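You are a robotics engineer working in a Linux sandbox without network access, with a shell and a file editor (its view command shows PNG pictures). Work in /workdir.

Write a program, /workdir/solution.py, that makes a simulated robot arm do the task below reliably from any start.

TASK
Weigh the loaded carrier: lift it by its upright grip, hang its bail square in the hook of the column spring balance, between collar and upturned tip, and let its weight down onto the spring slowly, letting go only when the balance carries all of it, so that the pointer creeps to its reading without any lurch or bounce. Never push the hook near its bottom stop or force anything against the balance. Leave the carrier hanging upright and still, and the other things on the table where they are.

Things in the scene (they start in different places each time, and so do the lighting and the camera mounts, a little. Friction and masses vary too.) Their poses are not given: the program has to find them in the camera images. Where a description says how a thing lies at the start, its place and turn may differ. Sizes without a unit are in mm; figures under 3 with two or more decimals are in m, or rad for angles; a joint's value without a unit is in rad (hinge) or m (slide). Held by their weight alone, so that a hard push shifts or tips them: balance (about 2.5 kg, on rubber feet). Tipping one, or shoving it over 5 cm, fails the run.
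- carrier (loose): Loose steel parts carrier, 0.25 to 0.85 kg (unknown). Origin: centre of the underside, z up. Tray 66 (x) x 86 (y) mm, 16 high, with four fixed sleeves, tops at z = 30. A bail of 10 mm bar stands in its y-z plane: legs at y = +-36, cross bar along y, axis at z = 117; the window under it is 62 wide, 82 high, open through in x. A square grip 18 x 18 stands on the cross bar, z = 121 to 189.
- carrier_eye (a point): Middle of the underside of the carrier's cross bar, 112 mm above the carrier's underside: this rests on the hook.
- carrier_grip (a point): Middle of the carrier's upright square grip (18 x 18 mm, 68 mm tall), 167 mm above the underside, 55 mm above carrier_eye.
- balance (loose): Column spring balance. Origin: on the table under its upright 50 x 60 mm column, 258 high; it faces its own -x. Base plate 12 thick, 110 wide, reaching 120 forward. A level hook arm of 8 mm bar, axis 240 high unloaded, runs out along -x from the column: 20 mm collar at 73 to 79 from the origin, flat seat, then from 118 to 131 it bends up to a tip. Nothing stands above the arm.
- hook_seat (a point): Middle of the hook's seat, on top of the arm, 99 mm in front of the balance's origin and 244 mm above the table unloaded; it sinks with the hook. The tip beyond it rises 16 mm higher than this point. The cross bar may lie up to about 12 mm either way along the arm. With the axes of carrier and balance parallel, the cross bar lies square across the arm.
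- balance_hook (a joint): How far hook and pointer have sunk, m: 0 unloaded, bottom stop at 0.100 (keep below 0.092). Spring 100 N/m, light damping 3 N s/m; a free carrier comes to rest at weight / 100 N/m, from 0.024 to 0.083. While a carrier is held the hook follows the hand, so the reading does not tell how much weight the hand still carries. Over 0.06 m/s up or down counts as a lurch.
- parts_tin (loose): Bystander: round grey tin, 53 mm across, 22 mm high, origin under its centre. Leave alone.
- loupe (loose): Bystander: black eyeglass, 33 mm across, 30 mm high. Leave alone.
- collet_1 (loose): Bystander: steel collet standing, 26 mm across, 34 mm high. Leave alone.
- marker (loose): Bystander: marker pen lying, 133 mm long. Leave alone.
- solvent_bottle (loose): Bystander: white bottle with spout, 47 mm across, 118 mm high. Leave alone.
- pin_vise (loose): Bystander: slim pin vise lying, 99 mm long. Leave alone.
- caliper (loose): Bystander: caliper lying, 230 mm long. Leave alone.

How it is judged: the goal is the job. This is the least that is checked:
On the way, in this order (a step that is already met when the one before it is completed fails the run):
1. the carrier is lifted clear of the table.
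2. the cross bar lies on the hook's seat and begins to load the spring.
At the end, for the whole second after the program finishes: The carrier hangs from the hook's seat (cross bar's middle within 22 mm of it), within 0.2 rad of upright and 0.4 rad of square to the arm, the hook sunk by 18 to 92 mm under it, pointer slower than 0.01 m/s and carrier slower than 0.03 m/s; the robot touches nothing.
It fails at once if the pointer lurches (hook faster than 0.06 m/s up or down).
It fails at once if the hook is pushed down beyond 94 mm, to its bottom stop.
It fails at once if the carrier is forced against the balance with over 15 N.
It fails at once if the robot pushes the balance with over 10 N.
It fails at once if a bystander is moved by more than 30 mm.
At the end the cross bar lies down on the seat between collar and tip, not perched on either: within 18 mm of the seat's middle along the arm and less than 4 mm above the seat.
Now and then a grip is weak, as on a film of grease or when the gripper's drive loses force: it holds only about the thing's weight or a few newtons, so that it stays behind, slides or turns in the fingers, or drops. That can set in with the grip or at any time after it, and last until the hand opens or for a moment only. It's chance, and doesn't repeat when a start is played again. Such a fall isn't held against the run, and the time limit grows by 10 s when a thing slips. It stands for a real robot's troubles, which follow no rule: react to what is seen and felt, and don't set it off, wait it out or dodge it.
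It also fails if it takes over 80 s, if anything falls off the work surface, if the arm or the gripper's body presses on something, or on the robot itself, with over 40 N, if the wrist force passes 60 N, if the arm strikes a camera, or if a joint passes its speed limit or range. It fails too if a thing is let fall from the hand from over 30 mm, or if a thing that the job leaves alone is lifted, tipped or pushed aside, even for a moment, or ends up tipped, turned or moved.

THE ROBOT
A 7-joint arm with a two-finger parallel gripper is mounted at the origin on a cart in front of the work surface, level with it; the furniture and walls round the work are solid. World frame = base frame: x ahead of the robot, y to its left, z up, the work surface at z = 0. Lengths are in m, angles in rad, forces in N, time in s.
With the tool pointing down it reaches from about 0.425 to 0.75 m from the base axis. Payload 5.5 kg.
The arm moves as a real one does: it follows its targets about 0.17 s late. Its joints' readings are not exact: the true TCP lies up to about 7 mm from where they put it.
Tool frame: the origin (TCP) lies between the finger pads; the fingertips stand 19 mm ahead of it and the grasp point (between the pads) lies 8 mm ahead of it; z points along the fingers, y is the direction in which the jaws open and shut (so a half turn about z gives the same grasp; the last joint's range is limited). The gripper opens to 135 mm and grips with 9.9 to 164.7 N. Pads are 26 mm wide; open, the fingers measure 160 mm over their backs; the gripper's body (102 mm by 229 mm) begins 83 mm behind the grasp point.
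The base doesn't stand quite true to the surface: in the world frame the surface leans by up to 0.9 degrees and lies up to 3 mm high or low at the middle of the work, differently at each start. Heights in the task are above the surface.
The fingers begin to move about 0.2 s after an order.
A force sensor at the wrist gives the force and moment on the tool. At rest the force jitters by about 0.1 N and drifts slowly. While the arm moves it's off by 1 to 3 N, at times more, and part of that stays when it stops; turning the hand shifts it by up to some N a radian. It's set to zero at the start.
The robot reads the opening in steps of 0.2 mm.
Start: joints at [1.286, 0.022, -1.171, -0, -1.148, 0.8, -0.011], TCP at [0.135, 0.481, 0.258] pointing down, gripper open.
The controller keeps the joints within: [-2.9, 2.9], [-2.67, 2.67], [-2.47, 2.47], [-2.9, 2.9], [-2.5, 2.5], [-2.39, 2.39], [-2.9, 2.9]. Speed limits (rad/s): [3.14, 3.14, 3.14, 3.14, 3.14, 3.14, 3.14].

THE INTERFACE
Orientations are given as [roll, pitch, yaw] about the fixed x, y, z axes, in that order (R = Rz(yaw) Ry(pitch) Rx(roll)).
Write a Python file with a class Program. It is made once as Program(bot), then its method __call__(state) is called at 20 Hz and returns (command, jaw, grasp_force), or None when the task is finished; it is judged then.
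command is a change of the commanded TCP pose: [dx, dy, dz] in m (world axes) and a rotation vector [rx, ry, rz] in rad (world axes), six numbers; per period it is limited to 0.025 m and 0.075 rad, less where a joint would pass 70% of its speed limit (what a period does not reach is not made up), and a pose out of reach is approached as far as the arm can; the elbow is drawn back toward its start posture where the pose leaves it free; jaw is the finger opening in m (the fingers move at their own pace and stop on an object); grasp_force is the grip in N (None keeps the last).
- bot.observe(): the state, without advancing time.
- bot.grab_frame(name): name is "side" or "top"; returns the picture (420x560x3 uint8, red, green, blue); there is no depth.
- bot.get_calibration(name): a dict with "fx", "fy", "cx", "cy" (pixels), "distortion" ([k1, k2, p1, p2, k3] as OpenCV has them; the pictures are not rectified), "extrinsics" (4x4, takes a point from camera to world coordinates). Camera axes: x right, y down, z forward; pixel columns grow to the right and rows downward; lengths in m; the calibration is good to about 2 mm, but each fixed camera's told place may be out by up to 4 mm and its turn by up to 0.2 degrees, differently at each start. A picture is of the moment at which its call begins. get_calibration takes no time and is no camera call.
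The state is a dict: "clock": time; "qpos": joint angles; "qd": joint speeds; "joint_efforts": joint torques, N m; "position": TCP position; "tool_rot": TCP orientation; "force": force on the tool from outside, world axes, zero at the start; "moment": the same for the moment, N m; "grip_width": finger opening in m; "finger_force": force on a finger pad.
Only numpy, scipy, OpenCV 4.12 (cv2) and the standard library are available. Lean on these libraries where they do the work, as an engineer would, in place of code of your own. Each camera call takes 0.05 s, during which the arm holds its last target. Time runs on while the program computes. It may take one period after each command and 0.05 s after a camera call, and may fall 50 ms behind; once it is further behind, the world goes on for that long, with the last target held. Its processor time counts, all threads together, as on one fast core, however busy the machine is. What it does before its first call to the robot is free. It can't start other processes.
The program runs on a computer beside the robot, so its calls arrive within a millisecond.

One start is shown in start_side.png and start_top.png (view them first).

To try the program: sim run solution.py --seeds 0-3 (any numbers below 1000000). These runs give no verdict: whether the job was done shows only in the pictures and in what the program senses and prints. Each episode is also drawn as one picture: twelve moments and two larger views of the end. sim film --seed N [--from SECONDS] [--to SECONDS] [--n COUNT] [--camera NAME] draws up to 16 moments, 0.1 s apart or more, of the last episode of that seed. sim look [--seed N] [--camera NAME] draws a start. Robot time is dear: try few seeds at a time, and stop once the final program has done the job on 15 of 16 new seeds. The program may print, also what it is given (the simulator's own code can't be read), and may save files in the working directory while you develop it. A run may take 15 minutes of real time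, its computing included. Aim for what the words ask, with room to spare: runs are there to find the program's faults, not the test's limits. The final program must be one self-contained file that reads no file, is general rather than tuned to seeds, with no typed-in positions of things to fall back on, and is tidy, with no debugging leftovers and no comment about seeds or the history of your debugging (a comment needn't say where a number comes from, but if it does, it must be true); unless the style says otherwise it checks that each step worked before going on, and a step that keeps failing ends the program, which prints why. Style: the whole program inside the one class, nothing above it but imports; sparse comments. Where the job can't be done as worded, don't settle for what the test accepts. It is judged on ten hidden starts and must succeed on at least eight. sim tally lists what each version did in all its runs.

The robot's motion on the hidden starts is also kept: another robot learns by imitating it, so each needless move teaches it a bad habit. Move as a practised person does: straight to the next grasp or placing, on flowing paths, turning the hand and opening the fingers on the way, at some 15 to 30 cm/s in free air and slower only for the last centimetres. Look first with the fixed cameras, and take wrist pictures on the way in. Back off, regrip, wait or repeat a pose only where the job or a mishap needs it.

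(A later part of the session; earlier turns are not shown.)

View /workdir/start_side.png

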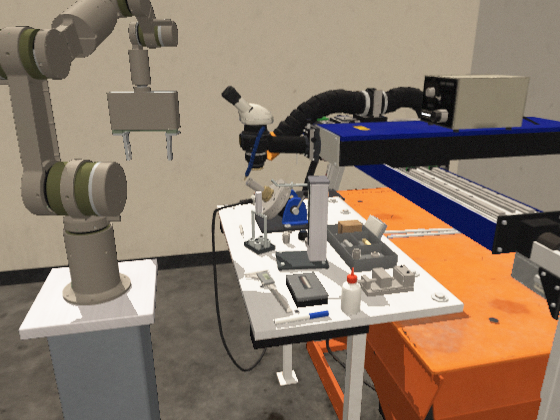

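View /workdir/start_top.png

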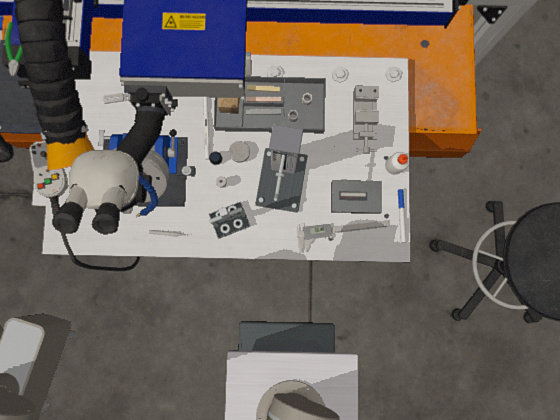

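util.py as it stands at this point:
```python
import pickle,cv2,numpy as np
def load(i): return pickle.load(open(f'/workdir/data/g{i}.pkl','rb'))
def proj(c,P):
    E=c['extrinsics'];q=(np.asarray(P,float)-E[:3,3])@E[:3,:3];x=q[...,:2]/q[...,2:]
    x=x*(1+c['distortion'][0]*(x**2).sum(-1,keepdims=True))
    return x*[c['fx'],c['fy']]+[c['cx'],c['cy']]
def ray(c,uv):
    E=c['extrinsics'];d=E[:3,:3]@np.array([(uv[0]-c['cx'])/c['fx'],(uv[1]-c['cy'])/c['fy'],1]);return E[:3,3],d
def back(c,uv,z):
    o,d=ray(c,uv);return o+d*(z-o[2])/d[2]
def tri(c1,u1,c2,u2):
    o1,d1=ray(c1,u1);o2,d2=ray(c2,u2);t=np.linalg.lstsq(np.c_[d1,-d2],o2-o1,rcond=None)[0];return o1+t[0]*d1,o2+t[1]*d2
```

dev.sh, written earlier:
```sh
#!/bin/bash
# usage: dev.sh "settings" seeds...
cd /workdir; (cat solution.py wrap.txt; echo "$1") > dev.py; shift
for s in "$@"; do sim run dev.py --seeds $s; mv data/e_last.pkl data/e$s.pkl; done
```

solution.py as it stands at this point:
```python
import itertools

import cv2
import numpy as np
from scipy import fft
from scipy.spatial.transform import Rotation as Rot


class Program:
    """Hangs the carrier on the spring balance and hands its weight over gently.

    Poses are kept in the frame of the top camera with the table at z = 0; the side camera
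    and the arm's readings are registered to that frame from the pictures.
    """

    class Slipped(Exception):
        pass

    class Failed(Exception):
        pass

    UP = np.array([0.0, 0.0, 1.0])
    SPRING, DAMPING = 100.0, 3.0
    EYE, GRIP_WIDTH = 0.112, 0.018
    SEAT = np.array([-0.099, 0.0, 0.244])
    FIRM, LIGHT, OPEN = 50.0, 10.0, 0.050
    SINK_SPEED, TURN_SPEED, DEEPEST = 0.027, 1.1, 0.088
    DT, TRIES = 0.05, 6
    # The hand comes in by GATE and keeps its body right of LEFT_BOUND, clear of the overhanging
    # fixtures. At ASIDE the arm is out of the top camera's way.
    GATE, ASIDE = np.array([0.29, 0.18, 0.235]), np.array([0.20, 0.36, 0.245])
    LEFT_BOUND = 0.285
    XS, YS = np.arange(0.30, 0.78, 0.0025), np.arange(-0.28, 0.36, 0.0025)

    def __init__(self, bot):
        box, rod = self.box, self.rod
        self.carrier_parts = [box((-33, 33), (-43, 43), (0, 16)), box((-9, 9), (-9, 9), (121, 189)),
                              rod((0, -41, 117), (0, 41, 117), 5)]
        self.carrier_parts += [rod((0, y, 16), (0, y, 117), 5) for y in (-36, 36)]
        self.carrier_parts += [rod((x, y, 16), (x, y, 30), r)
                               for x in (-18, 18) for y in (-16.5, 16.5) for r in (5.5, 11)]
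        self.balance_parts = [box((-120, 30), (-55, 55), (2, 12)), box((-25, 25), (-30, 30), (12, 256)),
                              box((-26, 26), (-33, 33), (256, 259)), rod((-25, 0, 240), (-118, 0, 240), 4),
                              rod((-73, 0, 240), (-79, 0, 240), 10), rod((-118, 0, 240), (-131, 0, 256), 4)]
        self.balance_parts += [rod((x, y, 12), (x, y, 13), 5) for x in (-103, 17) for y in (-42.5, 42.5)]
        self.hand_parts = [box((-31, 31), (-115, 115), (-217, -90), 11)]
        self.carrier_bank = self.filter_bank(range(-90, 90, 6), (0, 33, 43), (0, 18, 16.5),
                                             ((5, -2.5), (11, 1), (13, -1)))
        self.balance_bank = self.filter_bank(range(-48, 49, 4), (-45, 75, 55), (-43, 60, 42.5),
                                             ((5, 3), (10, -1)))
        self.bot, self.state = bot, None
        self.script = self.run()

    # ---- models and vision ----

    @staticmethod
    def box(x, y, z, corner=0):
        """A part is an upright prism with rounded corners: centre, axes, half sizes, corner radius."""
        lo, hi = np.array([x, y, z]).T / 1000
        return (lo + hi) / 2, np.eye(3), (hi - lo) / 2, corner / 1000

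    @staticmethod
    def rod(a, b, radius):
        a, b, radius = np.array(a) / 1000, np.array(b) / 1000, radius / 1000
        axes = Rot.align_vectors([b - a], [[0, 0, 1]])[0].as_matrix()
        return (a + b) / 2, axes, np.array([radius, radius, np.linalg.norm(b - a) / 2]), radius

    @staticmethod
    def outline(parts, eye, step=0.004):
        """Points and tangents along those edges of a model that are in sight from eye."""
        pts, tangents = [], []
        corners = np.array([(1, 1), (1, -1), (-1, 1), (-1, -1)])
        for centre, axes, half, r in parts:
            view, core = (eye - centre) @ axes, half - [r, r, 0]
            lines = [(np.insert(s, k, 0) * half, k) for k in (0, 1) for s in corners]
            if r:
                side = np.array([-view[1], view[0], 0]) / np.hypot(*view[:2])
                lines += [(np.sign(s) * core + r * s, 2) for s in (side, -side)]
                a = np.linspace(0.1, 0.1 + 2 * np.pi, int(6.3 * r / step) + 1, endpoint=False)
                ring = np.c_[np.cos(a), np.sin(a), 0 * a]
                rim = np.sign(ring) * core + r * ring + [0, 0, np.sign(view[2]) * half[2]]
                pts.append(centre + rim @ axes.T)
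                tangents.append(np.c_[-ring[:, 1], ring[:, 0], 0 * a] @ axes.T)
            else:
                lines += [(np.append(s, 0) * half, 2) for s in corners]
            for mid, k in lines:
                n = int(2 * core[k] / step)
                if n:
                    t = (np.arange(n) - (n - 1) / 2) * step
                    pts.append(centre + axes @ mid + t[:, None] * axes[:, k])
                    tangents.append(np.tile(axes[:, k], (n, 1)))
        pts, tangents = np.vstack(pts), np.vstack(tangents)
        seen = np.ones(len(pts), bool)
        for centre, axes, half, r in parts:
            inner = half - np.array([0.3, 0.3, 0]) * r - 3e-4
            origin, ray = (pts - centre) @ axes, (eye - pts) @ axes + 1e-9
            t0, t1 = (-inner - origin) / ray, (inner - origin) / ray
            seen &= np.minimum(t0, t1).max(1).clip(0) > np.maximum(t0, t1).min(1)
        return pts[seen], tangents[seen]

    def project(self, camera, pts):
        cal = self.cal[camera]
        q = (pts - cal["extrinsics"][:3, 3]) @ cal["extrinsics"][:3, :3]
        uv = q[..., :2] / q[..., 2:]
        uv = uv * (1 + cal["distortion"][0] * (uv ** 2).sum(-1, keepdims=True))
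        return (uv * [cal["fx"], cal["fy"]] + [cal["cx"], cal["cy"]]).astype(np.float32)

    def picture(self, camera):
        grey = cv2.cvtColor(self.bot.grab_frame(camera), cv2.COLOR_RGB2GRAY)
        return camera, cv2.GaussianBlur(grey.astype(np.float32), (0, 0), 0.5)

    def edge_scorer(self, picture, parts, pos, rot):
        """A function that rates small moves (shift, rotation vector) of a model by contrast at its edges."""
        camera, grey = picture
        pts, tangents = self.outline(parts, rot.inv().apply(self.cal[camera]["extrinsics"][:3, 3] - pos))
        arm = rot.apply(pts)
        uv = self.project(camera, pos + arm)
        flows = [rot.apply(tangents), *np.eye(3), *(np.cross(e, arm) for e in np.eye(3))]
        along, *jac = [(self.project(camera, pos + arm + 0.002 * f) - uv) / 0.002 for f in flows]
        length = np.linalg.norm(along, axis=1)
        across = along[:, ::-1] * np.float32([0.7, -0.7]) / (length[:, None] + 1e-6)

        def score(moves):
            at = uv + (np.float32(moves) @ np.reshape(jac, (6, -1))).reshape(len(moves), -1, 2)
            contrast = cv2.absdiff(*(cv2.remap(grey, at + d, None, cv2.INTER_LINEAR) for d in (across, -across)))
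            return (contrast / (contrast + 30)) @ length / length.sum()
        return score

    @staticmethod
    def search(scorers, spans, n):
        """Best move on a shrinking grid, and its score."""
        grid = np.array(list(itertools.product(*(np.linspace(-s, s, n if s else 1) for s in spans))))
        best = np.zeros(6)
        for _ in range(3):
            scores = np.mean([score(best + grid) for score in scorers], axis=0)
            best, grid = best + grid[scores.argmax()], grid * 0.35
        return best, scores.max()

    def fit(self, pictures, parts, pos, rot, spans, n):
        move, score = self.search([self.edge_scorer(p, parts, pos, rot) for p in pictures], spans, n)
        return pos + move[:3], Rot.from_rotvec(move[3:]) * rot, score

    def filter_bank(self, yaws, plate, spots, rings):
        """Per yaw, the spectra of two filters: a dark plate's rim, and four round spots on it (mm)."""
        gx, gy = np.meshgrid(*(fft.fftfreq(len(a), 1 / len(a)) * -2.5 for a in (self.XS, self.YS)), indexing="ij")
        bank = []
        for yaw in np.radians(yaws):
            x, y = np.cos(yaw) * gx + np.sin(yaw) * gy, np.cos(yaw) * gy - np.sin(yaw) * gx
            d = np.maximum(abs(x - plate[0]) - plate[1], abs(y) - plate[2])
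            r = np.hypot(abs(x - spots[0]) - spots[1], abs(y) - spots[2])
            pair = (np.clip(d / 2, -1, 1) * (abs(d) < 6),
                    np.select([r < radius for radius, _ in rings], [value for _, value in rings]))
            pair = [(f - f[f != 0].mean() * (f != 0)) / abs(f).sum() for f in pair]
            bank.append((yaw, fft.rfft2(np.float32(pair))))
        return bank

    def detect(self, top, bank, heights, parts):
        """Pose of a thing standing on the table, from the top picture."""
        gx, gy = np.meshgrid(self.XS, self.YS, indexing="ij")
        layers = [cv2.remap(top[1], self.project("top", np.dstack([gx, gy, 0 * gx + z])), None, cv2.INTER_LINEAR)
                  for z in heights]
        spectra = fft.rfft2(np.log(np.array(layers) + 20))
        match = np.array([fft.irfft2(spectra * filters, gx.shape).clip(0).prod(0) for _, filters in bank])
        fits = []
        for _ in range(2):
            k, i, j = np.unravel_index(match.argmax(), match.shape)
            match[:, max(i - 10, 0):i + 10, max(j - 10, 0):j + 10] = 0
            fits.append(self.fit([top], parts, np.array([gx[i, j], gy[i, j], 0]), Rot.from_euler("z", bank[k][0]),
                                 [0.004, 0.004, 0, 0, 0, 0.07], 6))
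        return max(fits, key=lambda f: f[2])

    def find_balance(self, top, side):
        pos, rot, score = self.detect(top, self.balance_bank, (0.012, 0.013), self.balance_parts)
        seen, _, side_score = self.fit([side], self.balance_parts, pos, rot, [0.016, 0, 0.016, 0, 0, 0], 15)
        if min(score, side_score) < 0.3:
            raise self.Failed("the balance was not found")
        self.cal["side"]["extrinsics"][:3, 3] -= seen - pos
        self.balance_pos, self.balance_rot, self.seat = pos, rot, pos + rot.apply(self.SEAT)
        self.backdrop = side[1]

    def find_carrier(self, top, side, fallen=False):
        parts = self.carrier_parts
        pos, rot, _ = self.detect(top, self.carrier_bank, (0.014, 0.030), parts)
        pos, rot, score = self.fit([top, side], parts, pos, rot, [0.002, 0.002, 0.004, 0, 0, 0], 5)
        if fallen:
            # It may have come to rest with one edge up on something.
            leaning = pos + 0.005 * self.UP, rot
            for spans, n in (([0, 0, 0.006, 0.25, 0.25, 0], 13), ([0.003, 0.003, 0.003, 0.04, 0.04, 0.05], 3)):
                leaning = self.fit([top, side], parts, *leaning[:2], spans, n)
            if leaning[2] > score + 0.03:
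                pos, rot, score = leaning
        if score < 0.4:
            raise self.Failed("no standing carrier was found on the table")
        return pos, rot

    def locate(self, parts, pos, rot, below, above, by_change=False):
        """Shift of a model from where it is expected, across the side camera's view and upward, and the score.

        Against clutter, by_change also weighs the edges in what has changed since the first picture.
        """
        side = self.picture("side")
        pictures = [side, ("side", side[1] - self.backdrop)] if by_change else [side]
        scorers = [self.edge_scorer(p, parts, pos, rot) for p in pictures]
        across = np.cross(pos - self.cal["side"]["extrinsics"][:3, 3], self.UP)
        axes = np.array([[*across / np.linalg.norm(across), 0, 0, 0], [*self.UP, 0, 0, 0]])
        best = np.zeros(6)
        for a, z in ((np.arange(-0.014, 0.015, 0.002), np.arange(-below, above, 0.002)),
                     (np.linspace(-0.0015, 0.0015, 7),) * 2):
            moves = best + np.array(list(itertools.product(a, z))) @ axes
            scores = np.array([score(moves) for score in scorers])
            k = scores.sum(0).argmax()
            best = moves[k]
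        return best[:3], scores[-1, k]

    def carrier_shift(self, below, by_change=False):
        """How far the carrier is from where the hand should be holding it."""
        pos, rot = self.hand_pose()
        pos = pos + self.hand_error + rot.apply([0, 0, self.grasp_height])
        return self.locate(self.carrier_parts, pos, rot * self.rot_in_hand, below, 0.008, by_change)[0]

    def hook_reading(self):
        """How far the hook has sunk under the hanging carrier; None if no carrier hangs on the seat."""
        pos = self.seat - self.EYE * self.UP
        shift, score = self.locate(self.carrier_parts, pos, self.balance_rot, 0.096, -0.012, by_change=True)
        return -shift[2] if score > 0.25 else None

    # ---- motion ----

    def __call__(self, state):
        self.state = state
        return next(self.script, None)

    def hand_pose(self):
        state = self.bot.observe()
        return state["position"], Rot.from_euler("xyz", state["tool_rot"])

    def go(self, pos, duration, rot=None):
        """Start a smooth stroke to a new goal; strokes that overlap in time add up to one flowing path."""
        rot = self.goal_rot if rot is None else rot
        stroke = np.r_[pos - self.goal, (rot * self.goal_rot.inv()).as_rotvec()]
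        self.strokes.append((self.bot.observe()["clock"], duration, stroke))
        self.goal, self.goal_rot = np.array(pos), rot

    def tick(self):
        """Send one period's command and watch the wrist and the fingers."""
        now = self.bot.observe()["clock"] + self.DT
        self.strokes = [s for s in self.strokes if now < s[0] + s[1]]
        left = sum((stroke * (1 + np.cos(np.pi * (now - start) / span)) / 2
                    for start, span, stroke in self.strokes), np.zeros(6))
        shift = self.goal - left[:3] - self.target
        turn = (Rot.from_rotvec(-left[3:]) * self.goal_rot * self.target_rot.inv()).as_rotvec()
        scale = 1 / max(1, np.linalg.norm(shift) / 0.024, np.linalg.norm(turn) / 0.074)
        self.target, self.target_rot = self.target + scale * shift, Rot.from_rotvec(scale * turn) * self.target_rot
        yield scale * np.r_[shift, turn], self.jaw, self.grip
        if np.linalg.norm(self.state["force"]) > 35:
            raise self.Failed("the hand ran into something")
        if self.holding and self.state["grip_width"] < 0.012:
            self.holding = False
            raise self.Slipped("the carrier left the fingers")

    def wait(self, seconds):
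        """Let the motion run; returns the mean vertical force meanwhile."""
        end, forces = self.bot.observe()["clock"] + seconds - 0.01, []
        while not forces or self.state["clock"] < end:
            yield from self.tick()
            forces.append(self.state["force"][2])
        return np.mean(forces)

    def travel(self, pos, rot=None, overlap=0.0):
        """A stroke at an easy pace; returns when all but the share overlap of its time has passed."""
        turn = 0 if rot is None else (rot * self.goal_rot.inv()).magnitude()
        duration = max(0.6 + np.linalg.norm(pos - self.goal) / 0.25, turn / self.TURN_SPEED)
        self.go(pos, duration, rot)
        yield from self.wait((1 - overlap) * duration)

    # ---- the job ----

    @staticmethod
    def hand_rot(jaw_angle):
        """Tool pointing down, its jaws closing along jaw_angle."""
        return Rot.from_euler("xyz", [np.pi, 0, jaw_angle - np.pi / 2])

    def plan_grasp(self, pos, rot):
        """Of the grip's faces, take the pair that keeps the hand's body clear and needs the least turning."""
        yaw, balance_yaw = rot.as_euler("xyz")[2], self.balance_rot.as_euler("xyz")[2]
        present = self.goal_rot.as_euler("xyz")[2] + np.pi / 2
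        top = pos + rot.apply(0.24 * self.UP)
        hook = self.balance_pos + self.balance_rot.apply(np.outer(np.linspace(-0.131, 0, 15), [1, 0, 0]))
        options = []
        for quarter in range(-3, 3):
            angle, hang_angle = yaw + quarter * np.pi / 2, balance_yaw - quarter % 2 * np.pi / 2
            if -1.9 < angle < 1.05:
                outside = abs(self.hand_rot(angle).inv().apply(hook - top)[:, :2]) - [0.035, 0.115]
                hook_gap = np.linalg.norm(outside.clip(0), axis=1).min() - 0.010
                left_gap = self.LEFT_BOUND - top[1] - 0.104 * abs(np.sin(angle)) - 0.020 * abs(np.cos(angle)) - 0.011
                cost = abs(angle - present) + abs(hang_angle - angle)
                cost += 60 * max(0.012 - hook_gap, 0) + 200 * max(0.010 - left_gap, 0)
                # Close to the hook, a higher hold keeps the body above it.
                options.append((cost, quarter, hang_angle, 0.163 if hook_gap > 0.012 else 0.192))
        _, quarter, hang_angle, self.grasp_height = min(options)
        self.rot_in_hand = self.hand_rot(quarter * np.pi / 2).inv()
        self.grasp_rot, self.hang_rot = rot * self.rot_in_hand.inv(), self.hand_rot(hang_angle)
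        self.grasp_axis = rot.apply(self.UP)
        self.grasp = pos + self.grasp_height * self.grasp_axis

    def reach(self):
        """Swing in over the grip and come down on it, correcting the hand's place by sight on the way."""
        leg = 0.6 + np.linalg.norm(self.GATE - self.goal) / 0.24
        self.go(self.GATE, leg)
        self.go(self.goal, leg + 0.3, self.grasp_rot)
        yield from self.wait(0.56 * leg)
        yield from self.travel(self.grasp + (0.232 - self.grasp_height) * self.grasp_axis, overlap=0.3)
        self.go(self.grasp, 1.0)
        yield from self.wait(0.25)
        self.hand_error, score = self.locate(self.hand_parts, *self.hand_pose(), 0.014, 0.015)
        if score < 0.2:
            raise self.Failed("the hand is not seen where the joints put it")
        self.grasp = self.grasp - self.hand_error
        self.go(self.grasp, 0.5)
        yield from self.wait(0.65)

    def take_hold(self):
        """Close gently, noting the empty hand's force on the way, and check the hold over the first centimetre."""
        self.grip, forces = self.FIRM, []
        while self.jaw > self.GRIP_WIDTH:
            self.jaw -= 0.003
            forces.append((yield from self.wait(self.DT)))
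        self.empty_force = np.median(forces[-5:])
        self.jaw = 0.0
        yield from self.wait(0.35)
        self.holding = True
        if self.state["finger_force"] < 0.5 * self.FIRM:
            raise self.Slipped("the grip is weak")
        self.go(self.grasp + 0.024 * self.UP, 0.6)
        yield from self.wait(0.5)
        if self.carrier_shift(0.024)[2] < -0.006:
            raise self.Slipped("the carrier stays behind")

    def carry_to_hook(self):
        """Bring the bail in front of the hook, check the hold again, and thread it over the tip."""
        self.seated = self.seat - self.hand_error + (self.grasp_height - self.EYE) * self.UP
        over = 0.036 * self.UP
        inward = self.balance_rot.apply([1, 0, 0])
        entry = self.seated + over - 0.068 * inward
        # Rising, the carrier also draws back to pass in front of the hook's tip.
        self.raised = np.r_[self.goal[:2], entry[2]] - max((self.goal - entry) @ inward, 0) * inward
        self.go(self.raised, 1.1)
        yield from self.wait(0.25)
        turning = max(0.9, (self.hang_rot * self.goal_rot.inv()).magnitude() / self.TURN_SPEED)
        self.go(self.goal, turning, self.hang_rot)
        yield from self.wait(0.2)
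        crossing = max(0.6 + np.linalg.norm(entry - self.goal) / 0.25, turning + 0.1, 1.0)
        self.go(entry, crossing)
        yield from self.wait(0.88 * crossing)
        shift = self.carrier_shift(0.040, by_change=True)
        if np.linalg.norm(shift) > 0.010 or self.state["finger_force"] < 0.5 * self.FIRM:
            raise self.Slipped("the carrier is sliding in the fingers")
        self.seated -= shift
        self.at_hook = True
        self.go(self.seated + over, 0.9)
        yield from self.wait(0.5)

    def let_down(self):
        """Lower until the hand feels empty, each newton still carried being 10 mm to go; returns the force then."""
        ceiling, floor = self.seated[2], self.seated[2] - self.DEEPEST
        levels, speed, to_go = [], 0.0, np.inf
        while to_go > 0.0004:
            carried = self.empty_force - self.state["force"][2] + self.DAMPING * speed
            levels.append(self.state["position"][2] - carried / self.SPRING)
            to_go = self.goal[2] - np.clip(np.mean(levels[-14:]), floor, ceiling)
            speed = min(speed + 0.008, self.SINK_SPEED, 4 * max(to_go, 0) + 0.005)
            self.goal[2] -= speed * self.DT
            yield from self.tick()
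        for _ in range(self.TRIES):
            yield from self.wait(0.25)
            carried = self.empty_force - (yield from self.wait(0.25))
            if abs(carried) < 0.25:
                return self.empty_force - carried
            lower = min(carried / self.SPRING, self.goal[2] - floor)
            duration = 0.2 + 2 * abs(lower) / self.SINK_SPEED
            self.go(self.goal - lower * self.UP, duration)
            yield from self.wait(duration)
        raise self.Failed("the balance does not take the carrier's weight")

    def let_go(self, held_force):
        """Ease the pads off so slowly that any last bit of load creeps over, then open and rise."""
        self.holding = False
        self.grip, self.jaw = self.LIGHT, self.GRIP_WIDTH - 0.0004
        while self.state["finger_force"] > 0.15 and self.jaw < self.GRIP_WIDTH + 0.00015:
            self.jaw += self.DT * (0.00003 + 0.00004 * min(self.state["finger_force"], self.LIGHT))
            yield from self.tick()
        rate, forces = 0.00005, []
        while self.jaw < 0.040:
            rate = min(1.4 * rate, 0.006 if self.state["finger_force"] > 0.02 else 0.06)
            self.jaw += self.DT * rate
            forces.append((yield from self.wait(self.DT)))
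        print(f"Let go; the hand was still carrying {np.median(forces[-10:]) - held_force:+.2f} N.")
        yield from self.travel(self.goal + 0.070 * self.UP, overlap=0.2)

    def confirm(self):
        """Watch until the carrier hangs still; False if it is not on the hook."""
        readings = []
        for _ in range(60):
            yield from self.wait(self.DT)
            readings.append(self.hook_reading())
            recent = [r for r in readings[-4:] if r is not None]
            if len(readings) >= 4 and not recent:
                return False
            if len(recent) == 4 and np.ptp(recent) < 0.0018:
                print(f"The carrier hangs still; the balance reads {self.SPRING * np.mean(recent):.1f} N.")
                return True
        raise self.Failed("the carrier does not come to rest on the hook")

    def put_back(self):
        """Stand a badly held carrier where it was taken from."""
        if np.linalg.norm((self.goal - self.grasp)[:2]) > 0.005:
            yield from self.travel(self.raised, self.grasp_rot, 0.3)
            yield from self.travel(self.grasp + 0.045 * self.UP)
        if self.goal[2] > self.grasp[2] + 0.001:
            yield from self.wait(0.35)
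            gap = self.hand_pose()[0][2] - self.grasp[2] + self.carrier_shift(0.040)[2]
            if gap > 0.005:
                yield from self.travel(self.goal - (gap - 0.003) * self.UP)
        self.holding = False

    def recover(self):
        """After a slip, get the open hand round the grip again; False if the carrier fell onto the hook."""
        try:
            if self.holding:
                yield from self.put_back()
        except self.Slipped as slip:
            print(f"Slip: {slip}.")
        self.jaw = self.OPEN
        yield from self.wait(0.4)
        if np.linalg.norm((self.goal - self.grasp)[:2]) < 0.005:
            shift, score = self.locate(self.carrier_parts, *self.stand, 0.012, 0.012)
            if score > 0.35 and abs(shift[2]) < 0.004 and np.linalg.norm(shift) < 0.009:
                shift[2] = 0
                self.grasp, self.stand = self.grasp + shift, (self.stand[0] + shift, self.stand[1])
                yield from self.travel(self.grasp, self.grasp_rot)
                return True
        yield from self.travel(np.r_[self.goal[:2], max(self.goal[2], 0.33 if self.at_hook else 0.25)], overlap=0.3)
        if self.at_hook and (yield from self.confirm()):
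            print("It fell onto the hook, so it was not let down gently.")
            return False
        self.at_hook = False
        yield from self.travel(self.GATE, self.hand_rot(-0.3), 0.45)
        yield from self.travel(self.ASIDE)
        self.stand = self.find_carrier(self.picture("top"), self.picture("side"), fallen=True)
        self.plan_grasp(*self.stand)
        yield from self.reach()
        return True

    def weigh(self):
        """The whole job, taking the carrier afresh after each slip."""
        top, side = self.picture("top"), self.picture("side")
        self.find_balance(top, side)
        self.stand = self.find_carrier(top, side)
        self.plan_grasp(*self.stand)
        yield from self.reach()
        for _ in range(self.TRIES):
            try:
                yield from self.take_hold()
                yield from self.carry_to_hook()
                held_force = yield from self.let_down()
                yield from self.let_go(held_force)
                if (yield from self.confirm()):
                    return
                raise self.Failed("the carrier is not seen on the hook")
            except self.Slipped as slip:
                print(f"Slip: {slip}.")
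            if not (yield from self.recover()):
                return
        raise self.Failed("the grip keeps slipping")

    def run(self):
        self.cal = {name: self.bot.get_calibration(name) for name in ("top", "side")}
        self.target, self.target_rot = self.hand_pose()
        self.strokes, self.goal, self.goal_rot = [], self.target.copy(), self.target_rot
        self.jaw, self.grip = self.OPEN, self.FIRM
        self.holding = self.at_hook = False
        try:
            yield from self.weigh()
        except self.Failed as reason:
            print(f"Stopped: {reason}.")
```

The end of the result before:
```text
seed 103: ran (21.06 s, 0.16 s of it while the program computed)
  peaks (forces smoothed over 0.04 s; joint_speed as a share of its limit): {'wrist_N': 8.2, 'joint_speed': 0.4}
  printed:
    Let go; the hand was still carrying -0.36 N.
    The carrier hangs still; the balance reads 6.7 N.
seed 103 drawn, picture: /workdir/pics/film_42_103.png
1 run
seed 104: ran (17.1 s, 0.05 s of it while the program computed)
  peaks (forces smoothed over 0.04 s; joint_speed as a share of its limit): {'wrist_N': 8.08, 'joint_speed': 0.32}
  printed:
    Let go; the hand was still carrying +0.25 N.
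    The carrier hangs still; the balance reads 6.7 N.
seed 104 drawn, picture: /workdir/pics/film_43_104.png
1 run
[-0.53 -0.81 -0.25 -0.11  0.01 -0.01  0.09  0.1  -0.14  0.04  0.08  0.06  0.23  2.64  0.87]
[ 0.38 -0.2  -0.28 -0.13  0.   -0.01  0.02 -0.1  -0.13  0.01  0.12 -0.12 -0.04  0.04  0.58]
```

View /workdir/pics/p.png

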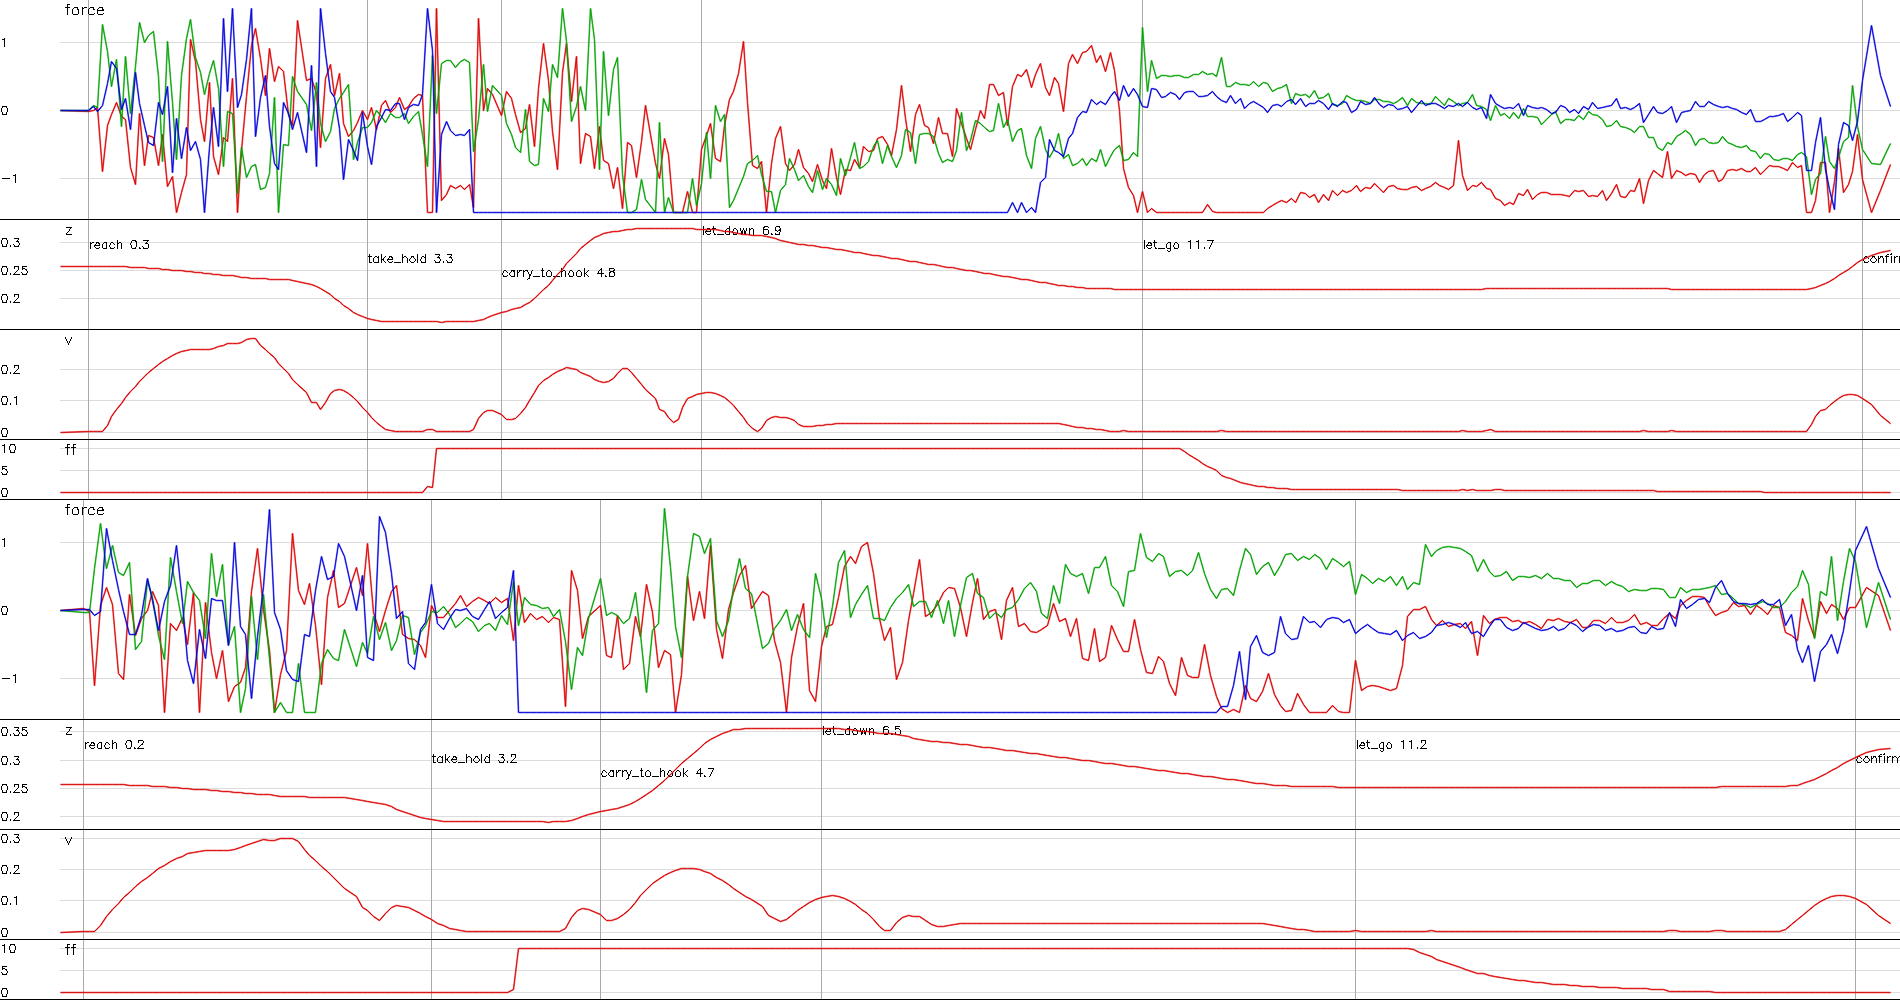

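```bash
cd /workdir; ./dev.sh "AFTER=1;SNAP={}
_l=Base.locate
def l(s,*a,**k):
    r=_l(s,*a,**k);print(s.tag,r[0]*1e3,round(r[1],2));return r
Base.locate=l" 103; python3 -c "
from util import *
d=pickle.load(open('data/e103.pkl','rb'));P=d['pics'];L=d['log']
print(' '.join('%.2f/%.2f'%(l['jaw']*1e3,l['finger_force']) for l in L[::3] if l['tag']=='let_go'))
print([ (p[2]['tool_rot'][2]+np.pi/2,p[2]['position']) for p in P[2:5]],d['seat'],d['brot'].as_rotvec())
t=[p for p in P if p[1]=='top'];sd=[p for p in P if p[1]=='side'][-2][3]
f=lambda im,y,x:cv2.resize(im[y:y+160,x:x+160,::-1],None,fx=4,fy=4,interpolation=cv2.INTER_CUBIC)
cv2.imwrite('pics/a.png',np.hstack([f(t[0][3],110,190),f(t[1][3],110,190),f(sd,140,210)]))"
```

View /workdir/pics/a.png

```text
seed 103: ran (24.42 s, 1.02 s of it while the program computed)
  peaks (forces smoothed over 0.04 s; joint_speed as a share of its limit): {'wrist_N': 8.23, 'joint_speed': 0.4}
  printed:
    reach [0.  0.  6.5] 0.46
    take_hold [ 0.99 -0.17  0.5 ] 0.5
    carry_to_hook [-6.87  1.35  2.5 ] 0.4
    Let go; the hand was still carrying -0.27 N.
    confirm [ -0.48   0.12 -67.  ] 0.47
    confirm [ -0.48   0.12 -67.  ] 0.47
    confirm [ -0.48   0.12 -67.  ] 0.47
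    confirm [ -0.48   0.12 -67.  ] 0.47
    The carrier hangs still; the balance reads 6.7 N.
    after [  0.    0.  -66.5] 0.49
    FINAL eye-seat mm [  0.77   5.15 -69.04] rot [-0.06  0.    0.  ] 0.5104814
seed 103 drawn, picture: /workdir/pics/film_44_103.png
1 run
17.64/10.00 17.71/9.99 17.77/9.99 17.83/9.20 17.89/7.12 17.93/5.27 17.96/3.88 17.98/2.24 17.99/1.47 18.00/1.02 18.01/0.78 18.02/0.66 18.03/0.59 18.04/0.55 18.04/0.53 18.05/0.51 18.06/0.49 18.07/0.49 18.07/0.47 18.08/0.45 18.09/0.45 18.10/0.44 18.10/0.43 18.11/0.44 18.12/0.48 18.12/0.46 18.13/0.42 18.14/0.42 18.15/0.41 18.15/0.41 18.17/0.41 18.21/0.41 18.32/0.40 18.64/0.39 19.42/0.36 20.32/0.34 21.22/0.31 22.12/0.18 23.14/0.33 24.04/0.14 24.94/0.08 25.84/0.05 26.74/0.02 28.57/0.00 33.59/0.00 42.59/0.00 42.59/0.00 42.59/0.00 42.59/0.00 42.59/0.00 42.59/0.00
[(np.float64(-0.23186892643256396), array([0.4370193 , 0.17903231, 0.23070066])), (np.float64(-0.22988480816291834), array([0.46442937, 0.1810818 , 0.16930401])), (np.float64(-1.53583187353719), array([0.47098175, 0.05514344, 0.32613787]))] [0.53808379 0.03165534 0.244     ] [0.       0.       0.010815]
```

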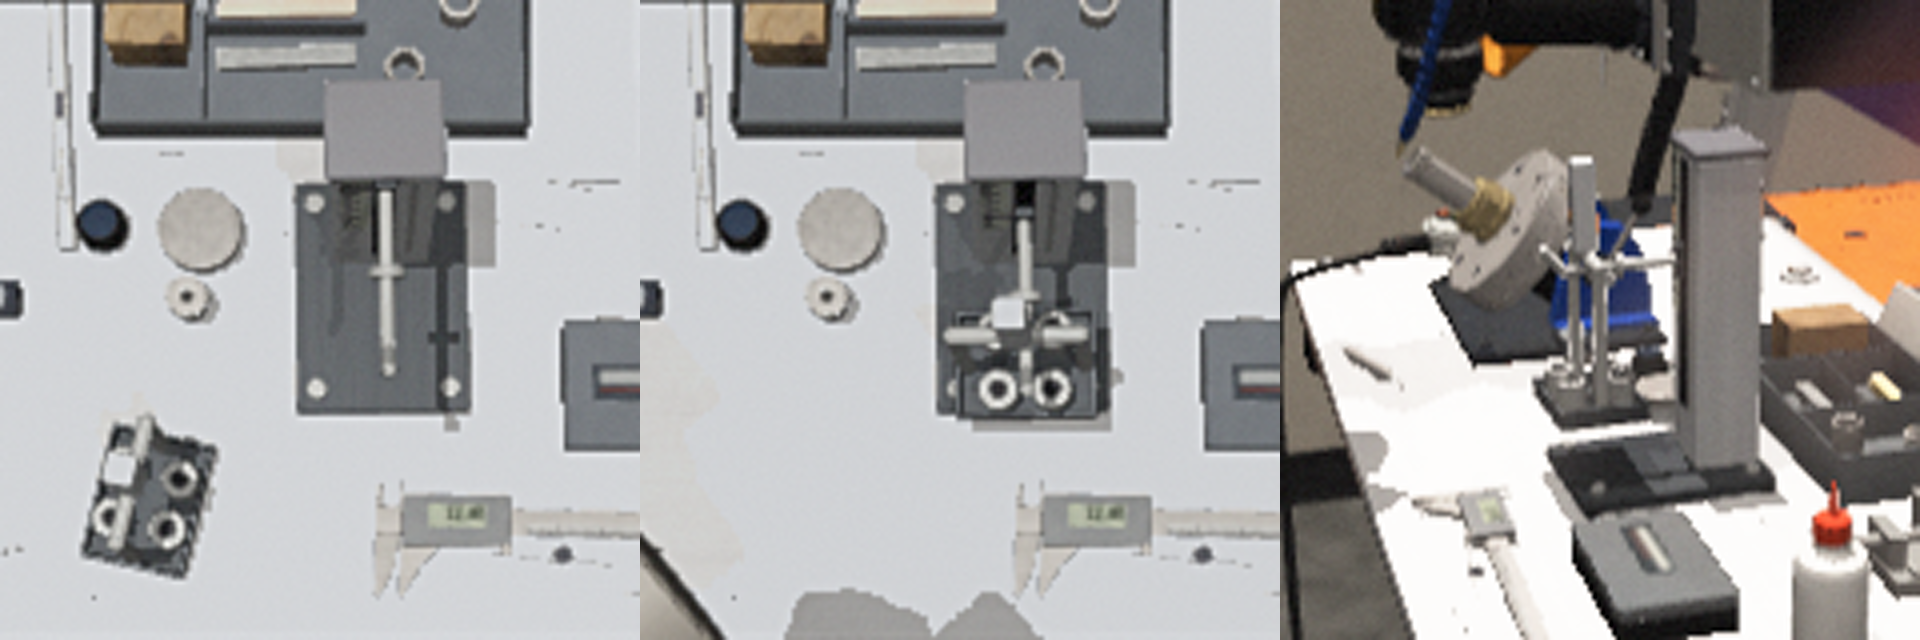

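```bash
cd /workdir; python3 - <<'E'
t=open('solution.py').read()
def rep(a,b):
    global t
    assert a in t,a
    t=t.replace(a,b)
rep("if np.linalg.norm(shift) > 0.010 or","if shift[2] < -0.009 or")
rep("        self.seated -= shift\n","        self.seated -= shift + self.unseen_shift(shift)\n")
rep('''    def hook_reading(self):''','''    def unseen_shift(self, shift):
        """The held carrier's shift along the side camera's line of sight, inferred from the part seen.

        A hand error along that line leaves the grip off the pads' middle, which shows once the hand has turned.
        """
        sight = (self.seat - self.cal["side"]["extrinsics"][:3, 3]) * [1, 1, 0]
        sight /= np.linalg.norm(sight)
        pad_before, pad_after = self.grasp_rot.apply([1, 0, 0]), self.hang_rot.apply([1, 0, 0])
        effect = sight - (sight @ pad_before) * pad_after
        seen = np.r_[(effect - (effect @ sight) * sight)[:2], 0]
        error = shift @ seen / (seen @ seen + 0.15)
        return error * (effect @ sight) * sight

    def hook_reading(self):''')
rep("abs(carried) < 0.25","abs(carried) < 0.17")
rep('''        while self.state["finger_force"] > 0.15 and self.jaw < self.GRIP_WIDTH + 0.00015:
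            self.jaw += self.DT * (0.00003 + 0.00004 * min(self.state["finger_force"], self.LIGHT))
            yield from self.tick()
''','''        pad = [self.LIGHT] * 8
        while pad[-1] > 0.15 and self.jaw < self.GRIP_WIDTH + 0.00015:
            self.jaw += self.DT * (0.00003 + 0.00004 * pad[-1])
            yield from self.tick()
            pad.append(min(self.state["finger_force"], self.LIGHT))
            # A small steady force is the grip leaning on one pad, no longer a squeeze.
            if pad[-1] < 1.0 and np.ptp(pad[-8:]) < 0.08:
                break
''')
open('solution.py','w').write(t)
E
./dev.sh "AFTER=1;SNAP={}" 103 4 15
```

```text
seed 103: ran (21.23 s, 0.88 s of it while the program computed)
  peaks (forces smoothed over 0.04 s; joint_speed as a share of its limit): {'wrist_N': 8.22, 'joint_speed': 0.4}
  printed:
    Let go; the hand was still carrying -0.26 N.
    The carrier hangs still; the balance reads 6.8 N.
    FINAL eye-seat mm [ -0.81   0.14 -68.64] rot [-0.   -0.01 -0.  ] 0.5059707
seed 103 drawn, picture: /workdir/pics/film_45_103.png
1 run
seed 4: ran (18.78 s, 0.58 s of it while the program computed)
  peaks (forces smoothed over 0.04 s; joint_speed as a share of its limit): {'wrist_N': 9.18, 'joint_speed': 0.39}
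  printed:
    Let go; the hand was still carrying +0.10 N.
    The carrier hangs still; the balance reads 2.8 N.
    FINAL eye-seat mm [  0.51  -0.45 -29.67] rot [0.01 0.01 0.  ] 0.50599366
seed 4 drawn, picture: /workdir/pics/film_46_4.png
1 run
seed 15: ran (22.55 s, 0.6 s of it while the program computed)
  peaks (forces smoothed over 0.04 s; joint_speed as a share of its limit): {'wrist_N': 9.35, 'joint_speed': 0.28}
  printed:
    Slip: the carrier left the fingers.
    Let go; the hand was still carrying -0.13 N.
    The carrier hangs still; the balance reads 5.9 N.
    FINAL eye-seat mm [ -0.56  -2.2  -59.33] rot [0.03 0.   0.  ] 0.49923724
seed 15 drawn, picture: /workdir/pics/film_47_15.png
1 run
```

```bash
cd /workdir; for r in 200-203 204-207; do sim run solution.py --seeds $r | grep -v "printed\|drawn"; done
```

```text
seed 200: ran (17.58 s, 0.23 s of it while the program computed)
  peaks (forces smoothed over 0.04 s; joint_speed as a share of its limit): {'wrist_N': 8.71, 'joint_speed': 0.24}
    Let go; the hand was still carrying -0.18 N.
    The carrier hangs still; the balance reads 7.5 N.
seed 201: ran (16.32 s, 0.17 s of it while the program computed)
  peaks (forces smoothed over 0.04 s; joint_speed as a share of its limit): {'wrist_N': 4.2, 'joint_speed': 0.28}
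    Let go; the hand was still carrying +0.09 N.
    The carrier hangs still; the balance reads 2.8 N.
seed 202: ran (17.2 s, 0.3 s of it while the program computed)
  peaks (forces smoothed over 0.04 s; joint_speed as a share of its limit): {'wrist_N': 6.59, 'joint_speed': 0.35}
    Let go; the hand was still carrying +0.01 N.
    The carrier hangs still; the balance reads 5.3 N.
seed 203: ran (16.06 s, 0.16 s of it while the program computed)
  peaks (forces smoothed over 0.04 s; joint_speed as a share of its limit): {'wrist_N': 4.83, 'joint_speed': 0.29}
    Let go; the hand was still carrying +0.35 N.
    The carrier hangs still; the balance reads 3.1 N.
4 run
seed 204: ran (16.85 s, 0.2 s of it while the program computed)
  peaks (forces smoothed over 0.04 s; joint_speed as a share of its limit): {'wrist_N': 6.92, 'joint_speed': 0.26}
    Let go; the hand was still carrying +0.12 N.
    The carrier hangs still; the balance reads 5.7 N.
seed 205: ran (18.09 s, 0.19 s of it while the program computed)
  peaks (forces smoothed over 0.04 s; joint_speed as a share of its limit): {'wrist_N': 5.08, 'joint_speed': 0.41}
    Let go; the hand was still carrying -0.18 N.
    The carrier hangs still; the balance reads 4.2 N.
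seed 206: ran (17.43 s, 0.13 s of it while the program computed)
  peaks (forces smoothed over 0.04 s; joint_speed as a share of its limit): {'wrist_N': 9.49, 'joint_speed': 0.3}
    Let go; the hand was still carrying +0.09 N.
    The carrier hangs still; the balance reads 7.5 N.
seed 207: ran (17.0 s, 0.1 s of it while the program computed)
  peaks (forces smoothed over 0.04 s; joint_speed as a share of its limit): {'wrist_N': 7.84, 'joint_speed': 0.34}
    Let go; the hand was still carrying +0.05 N.
    The carrier hangs still; the balance reads 6.4 N.
4 run
```

```bash
cd /workdir; for r in 208-211 212-215; do sim run solution.py --seeds $r | grep -v "printed\|drawn"; done; sim tally | tail -4; python3 -c "
import cv2,glob,numpy as np
o=[]
for s in range(200,216):
    im=cv2.imread(glob.glob(f'pics/film_*_{s}.png')[0]);c=cv2.resize(im[790:1030,810:1050],None,fx=1.9,fy=1.9,interpolation=cv2.INTER_CUBIC);cv2.putText(c,str(s),(4,20),0,.7,(0,255,255),2);o.append(c)
cv2.imwrite('pics/a.png',np.vstack([np.hstack(o[i:i+4]) for i in range(0,16,4)]))"
```

View /workdir/pics/a.png

```text
seed 208: ran (18.11 s, 0.31 s of it while the program computed)
  peaks (forces smoothed over 0.04 s; joint_speed as a share of its limit): {'wrist_N': 9.29, 'joint_speed': 0.37}
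    Let go; the hand was still carrying +0.24 N.
    The carrier hangs still; the balance reads 7.7 N.
seed 209: ran (19.72 s, 0.17 s of it while the program computed)
  peaks (forces smoothed over 0.04 s; joint_speed as a share of its limit): {'wrist_N': 9.96, 'joint_speed': 0.4}
    Let go; the hand was still carrying +0.15 N.
    The carrier hangs still; the balance reads 7.7 N.
seed 210: ran (16.43 s, 0.18 s of it while the program computed)
  peaks (forces smoothed over 0.04 s; joint_speed as a share of its limit): {'wrist_N': 5.12, 'joint_speed': 0.34}
    Let go; the hand was still carrying -0.10 N.
    The carrier hangs still; the balance reads 3.6 N.
seed 211: ran (17.03 s, 0.18 s of it while the program computed)
  peaks (forces smoothed over 0.04 s; joint_speed as a share of its limit): {'wrist_N': 4.75, 'joint_speed': 0.31}
    Let go; the hand was still carrying -0.17 N.
    The carrier hangs still; the balance reads 3.8 N.
4 run
seed 212: ran (18.62 s, 0.12 s of it while the program computed)
  peaks (forces smoothed over 0.04 s; joint_speed as a share of its limit): {'wrist_N': 8.11, 'joint_speed': 0.3}
    Let go; the hand was still carrying +0.11 N.
    The carrier hangs still; the balance reads 6.9 N.
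seed 213: ran (15.37 s, 0.12 s of it while the program computed)
  peaks (forces smoothed over 0.04 s; joint_speed as a share of its limit): {'wrist_N': 4.34, 'joint_speed': 0.3}
    Let go; the hand was still carrying -0.33 N.
    The carrier hangs still; the balance reads 2.9 N.
seed 214: ran (18.52 s, 0.12 s of it while the program computed)
  peaks (forces smoothed over 0.04 s; joint_speed as a share of its limit): {'wrist_N': 8.54, 'joint_speed': 0.39}
    Let go; the hand was still carrying -0.09 N.
    The carrier hangs still; the balance reads 7.0 N.
seed 215: ran (17.46 s, 0.11 s of it while the program computed)
  peaks (forces smoothed over 0.04 s; joint_speed as a share of its limit): {'wrist_N': 3.94, 'joint_speed': 0.31}
    Let go; the hand was still carrying -0.10 N.
    The carrier hangs still; the balance reads 2.7 N.
4 run
version 16, dev.py: 2 runs, on seeds 103-104; peak wrist force 8 N, highest fall 0 mm, largest shift of a thing to be left alone 0 mm
version 17, dev.py: 1 runs, on seeds 103; peak wrist force 8 N, highest fall 0 mm, largest shift of a thing to be left alone 0 mm
version 18, dev.py: 3 runs, on seeds 4,15,103; peak wrist force 9 N, highest fall 0 mm, largest shift of a thing to be left alone 0 mm
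version 19, solution.py as it stands: 16 runs, on seeds 200-215; peak wrist force 10 N, highest fall 0 mm, largest shift of a thing to be left alone 0 mm
```

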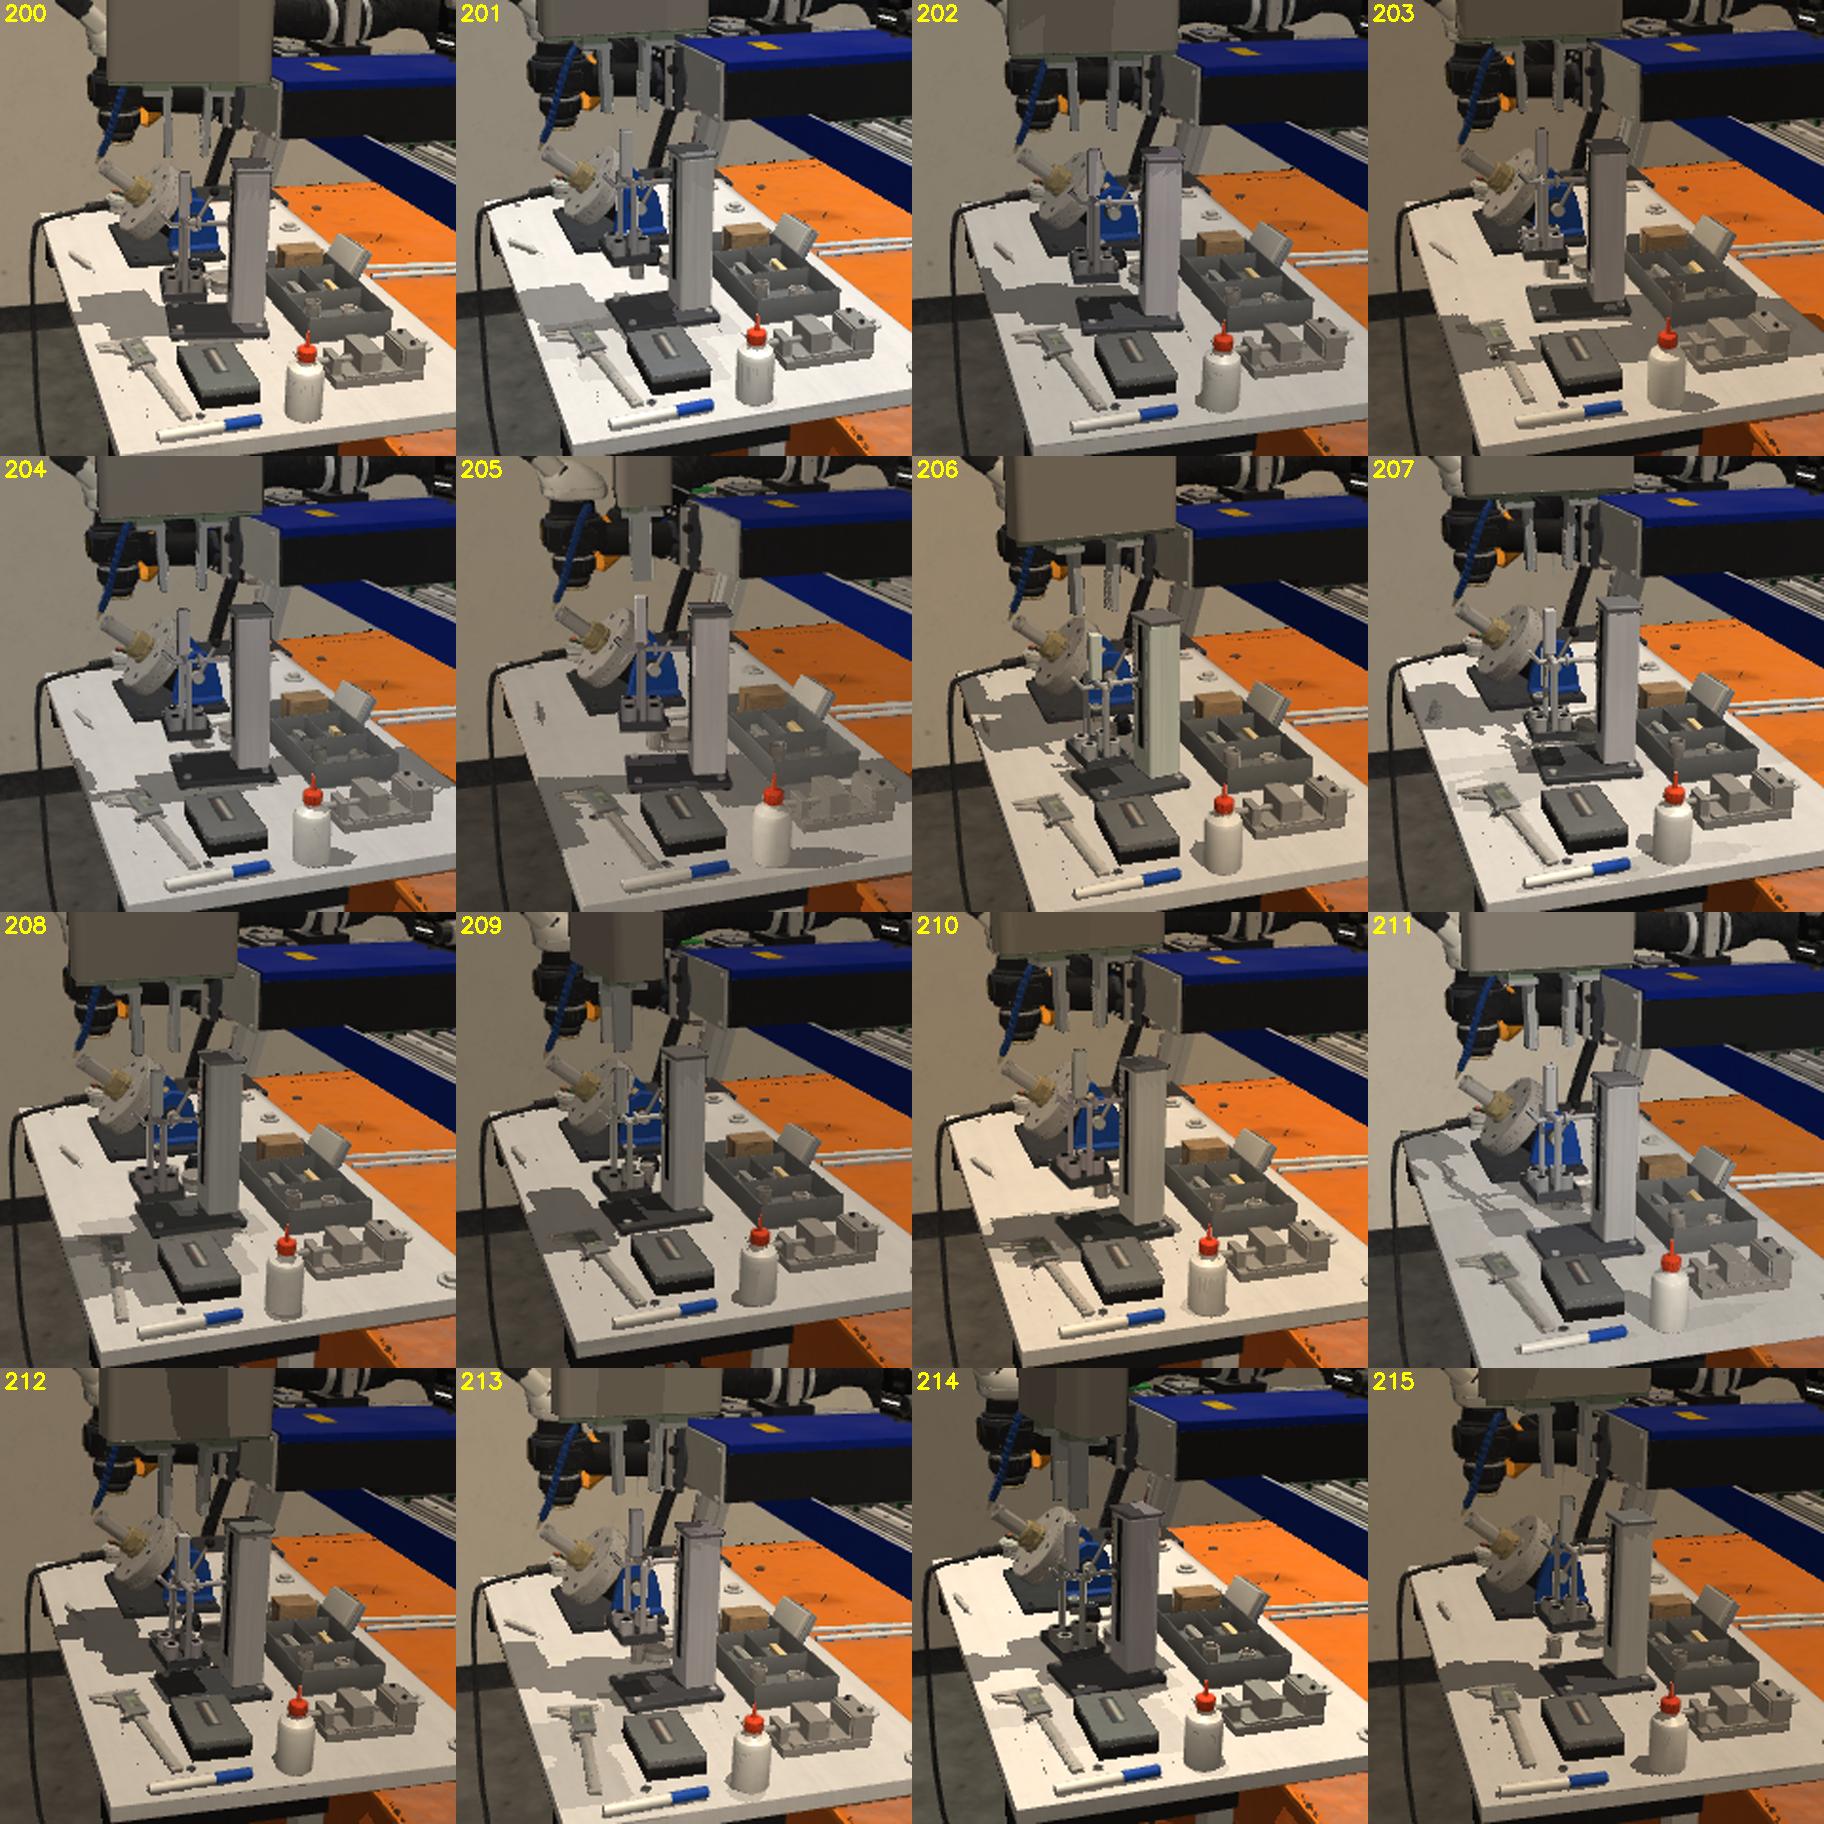

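```bash
cd /workdir; grep -n "print\|tag\|seed\|open(" solution.py; awk 'length>120' solution.py; wc -l solution.py; sim tally | tail -1
```

```text
415:        print(f"Let go; the hand was still carrying {np.median(forces[-10:]) - held_force:+.2f} N.")
428:                print(f"The carrier hangs still; the balance reads {self.SPRING * np.mean(recent):.1f} N.")
450:            print(f"Slip: {slip}.")
462:            print("It fell onto the hook, so it was not let down gently.")
489:                print(f"Slip: {slip}.")
503:            print(f"Stopped: {reason}.")
503 solution.py
version 19, solution.py as it stands: 16 runs, on seeds 200-215; peak wrist force 10 N, highest fall 0 mm, largest shift of a thing to be left alone 0 mm
```

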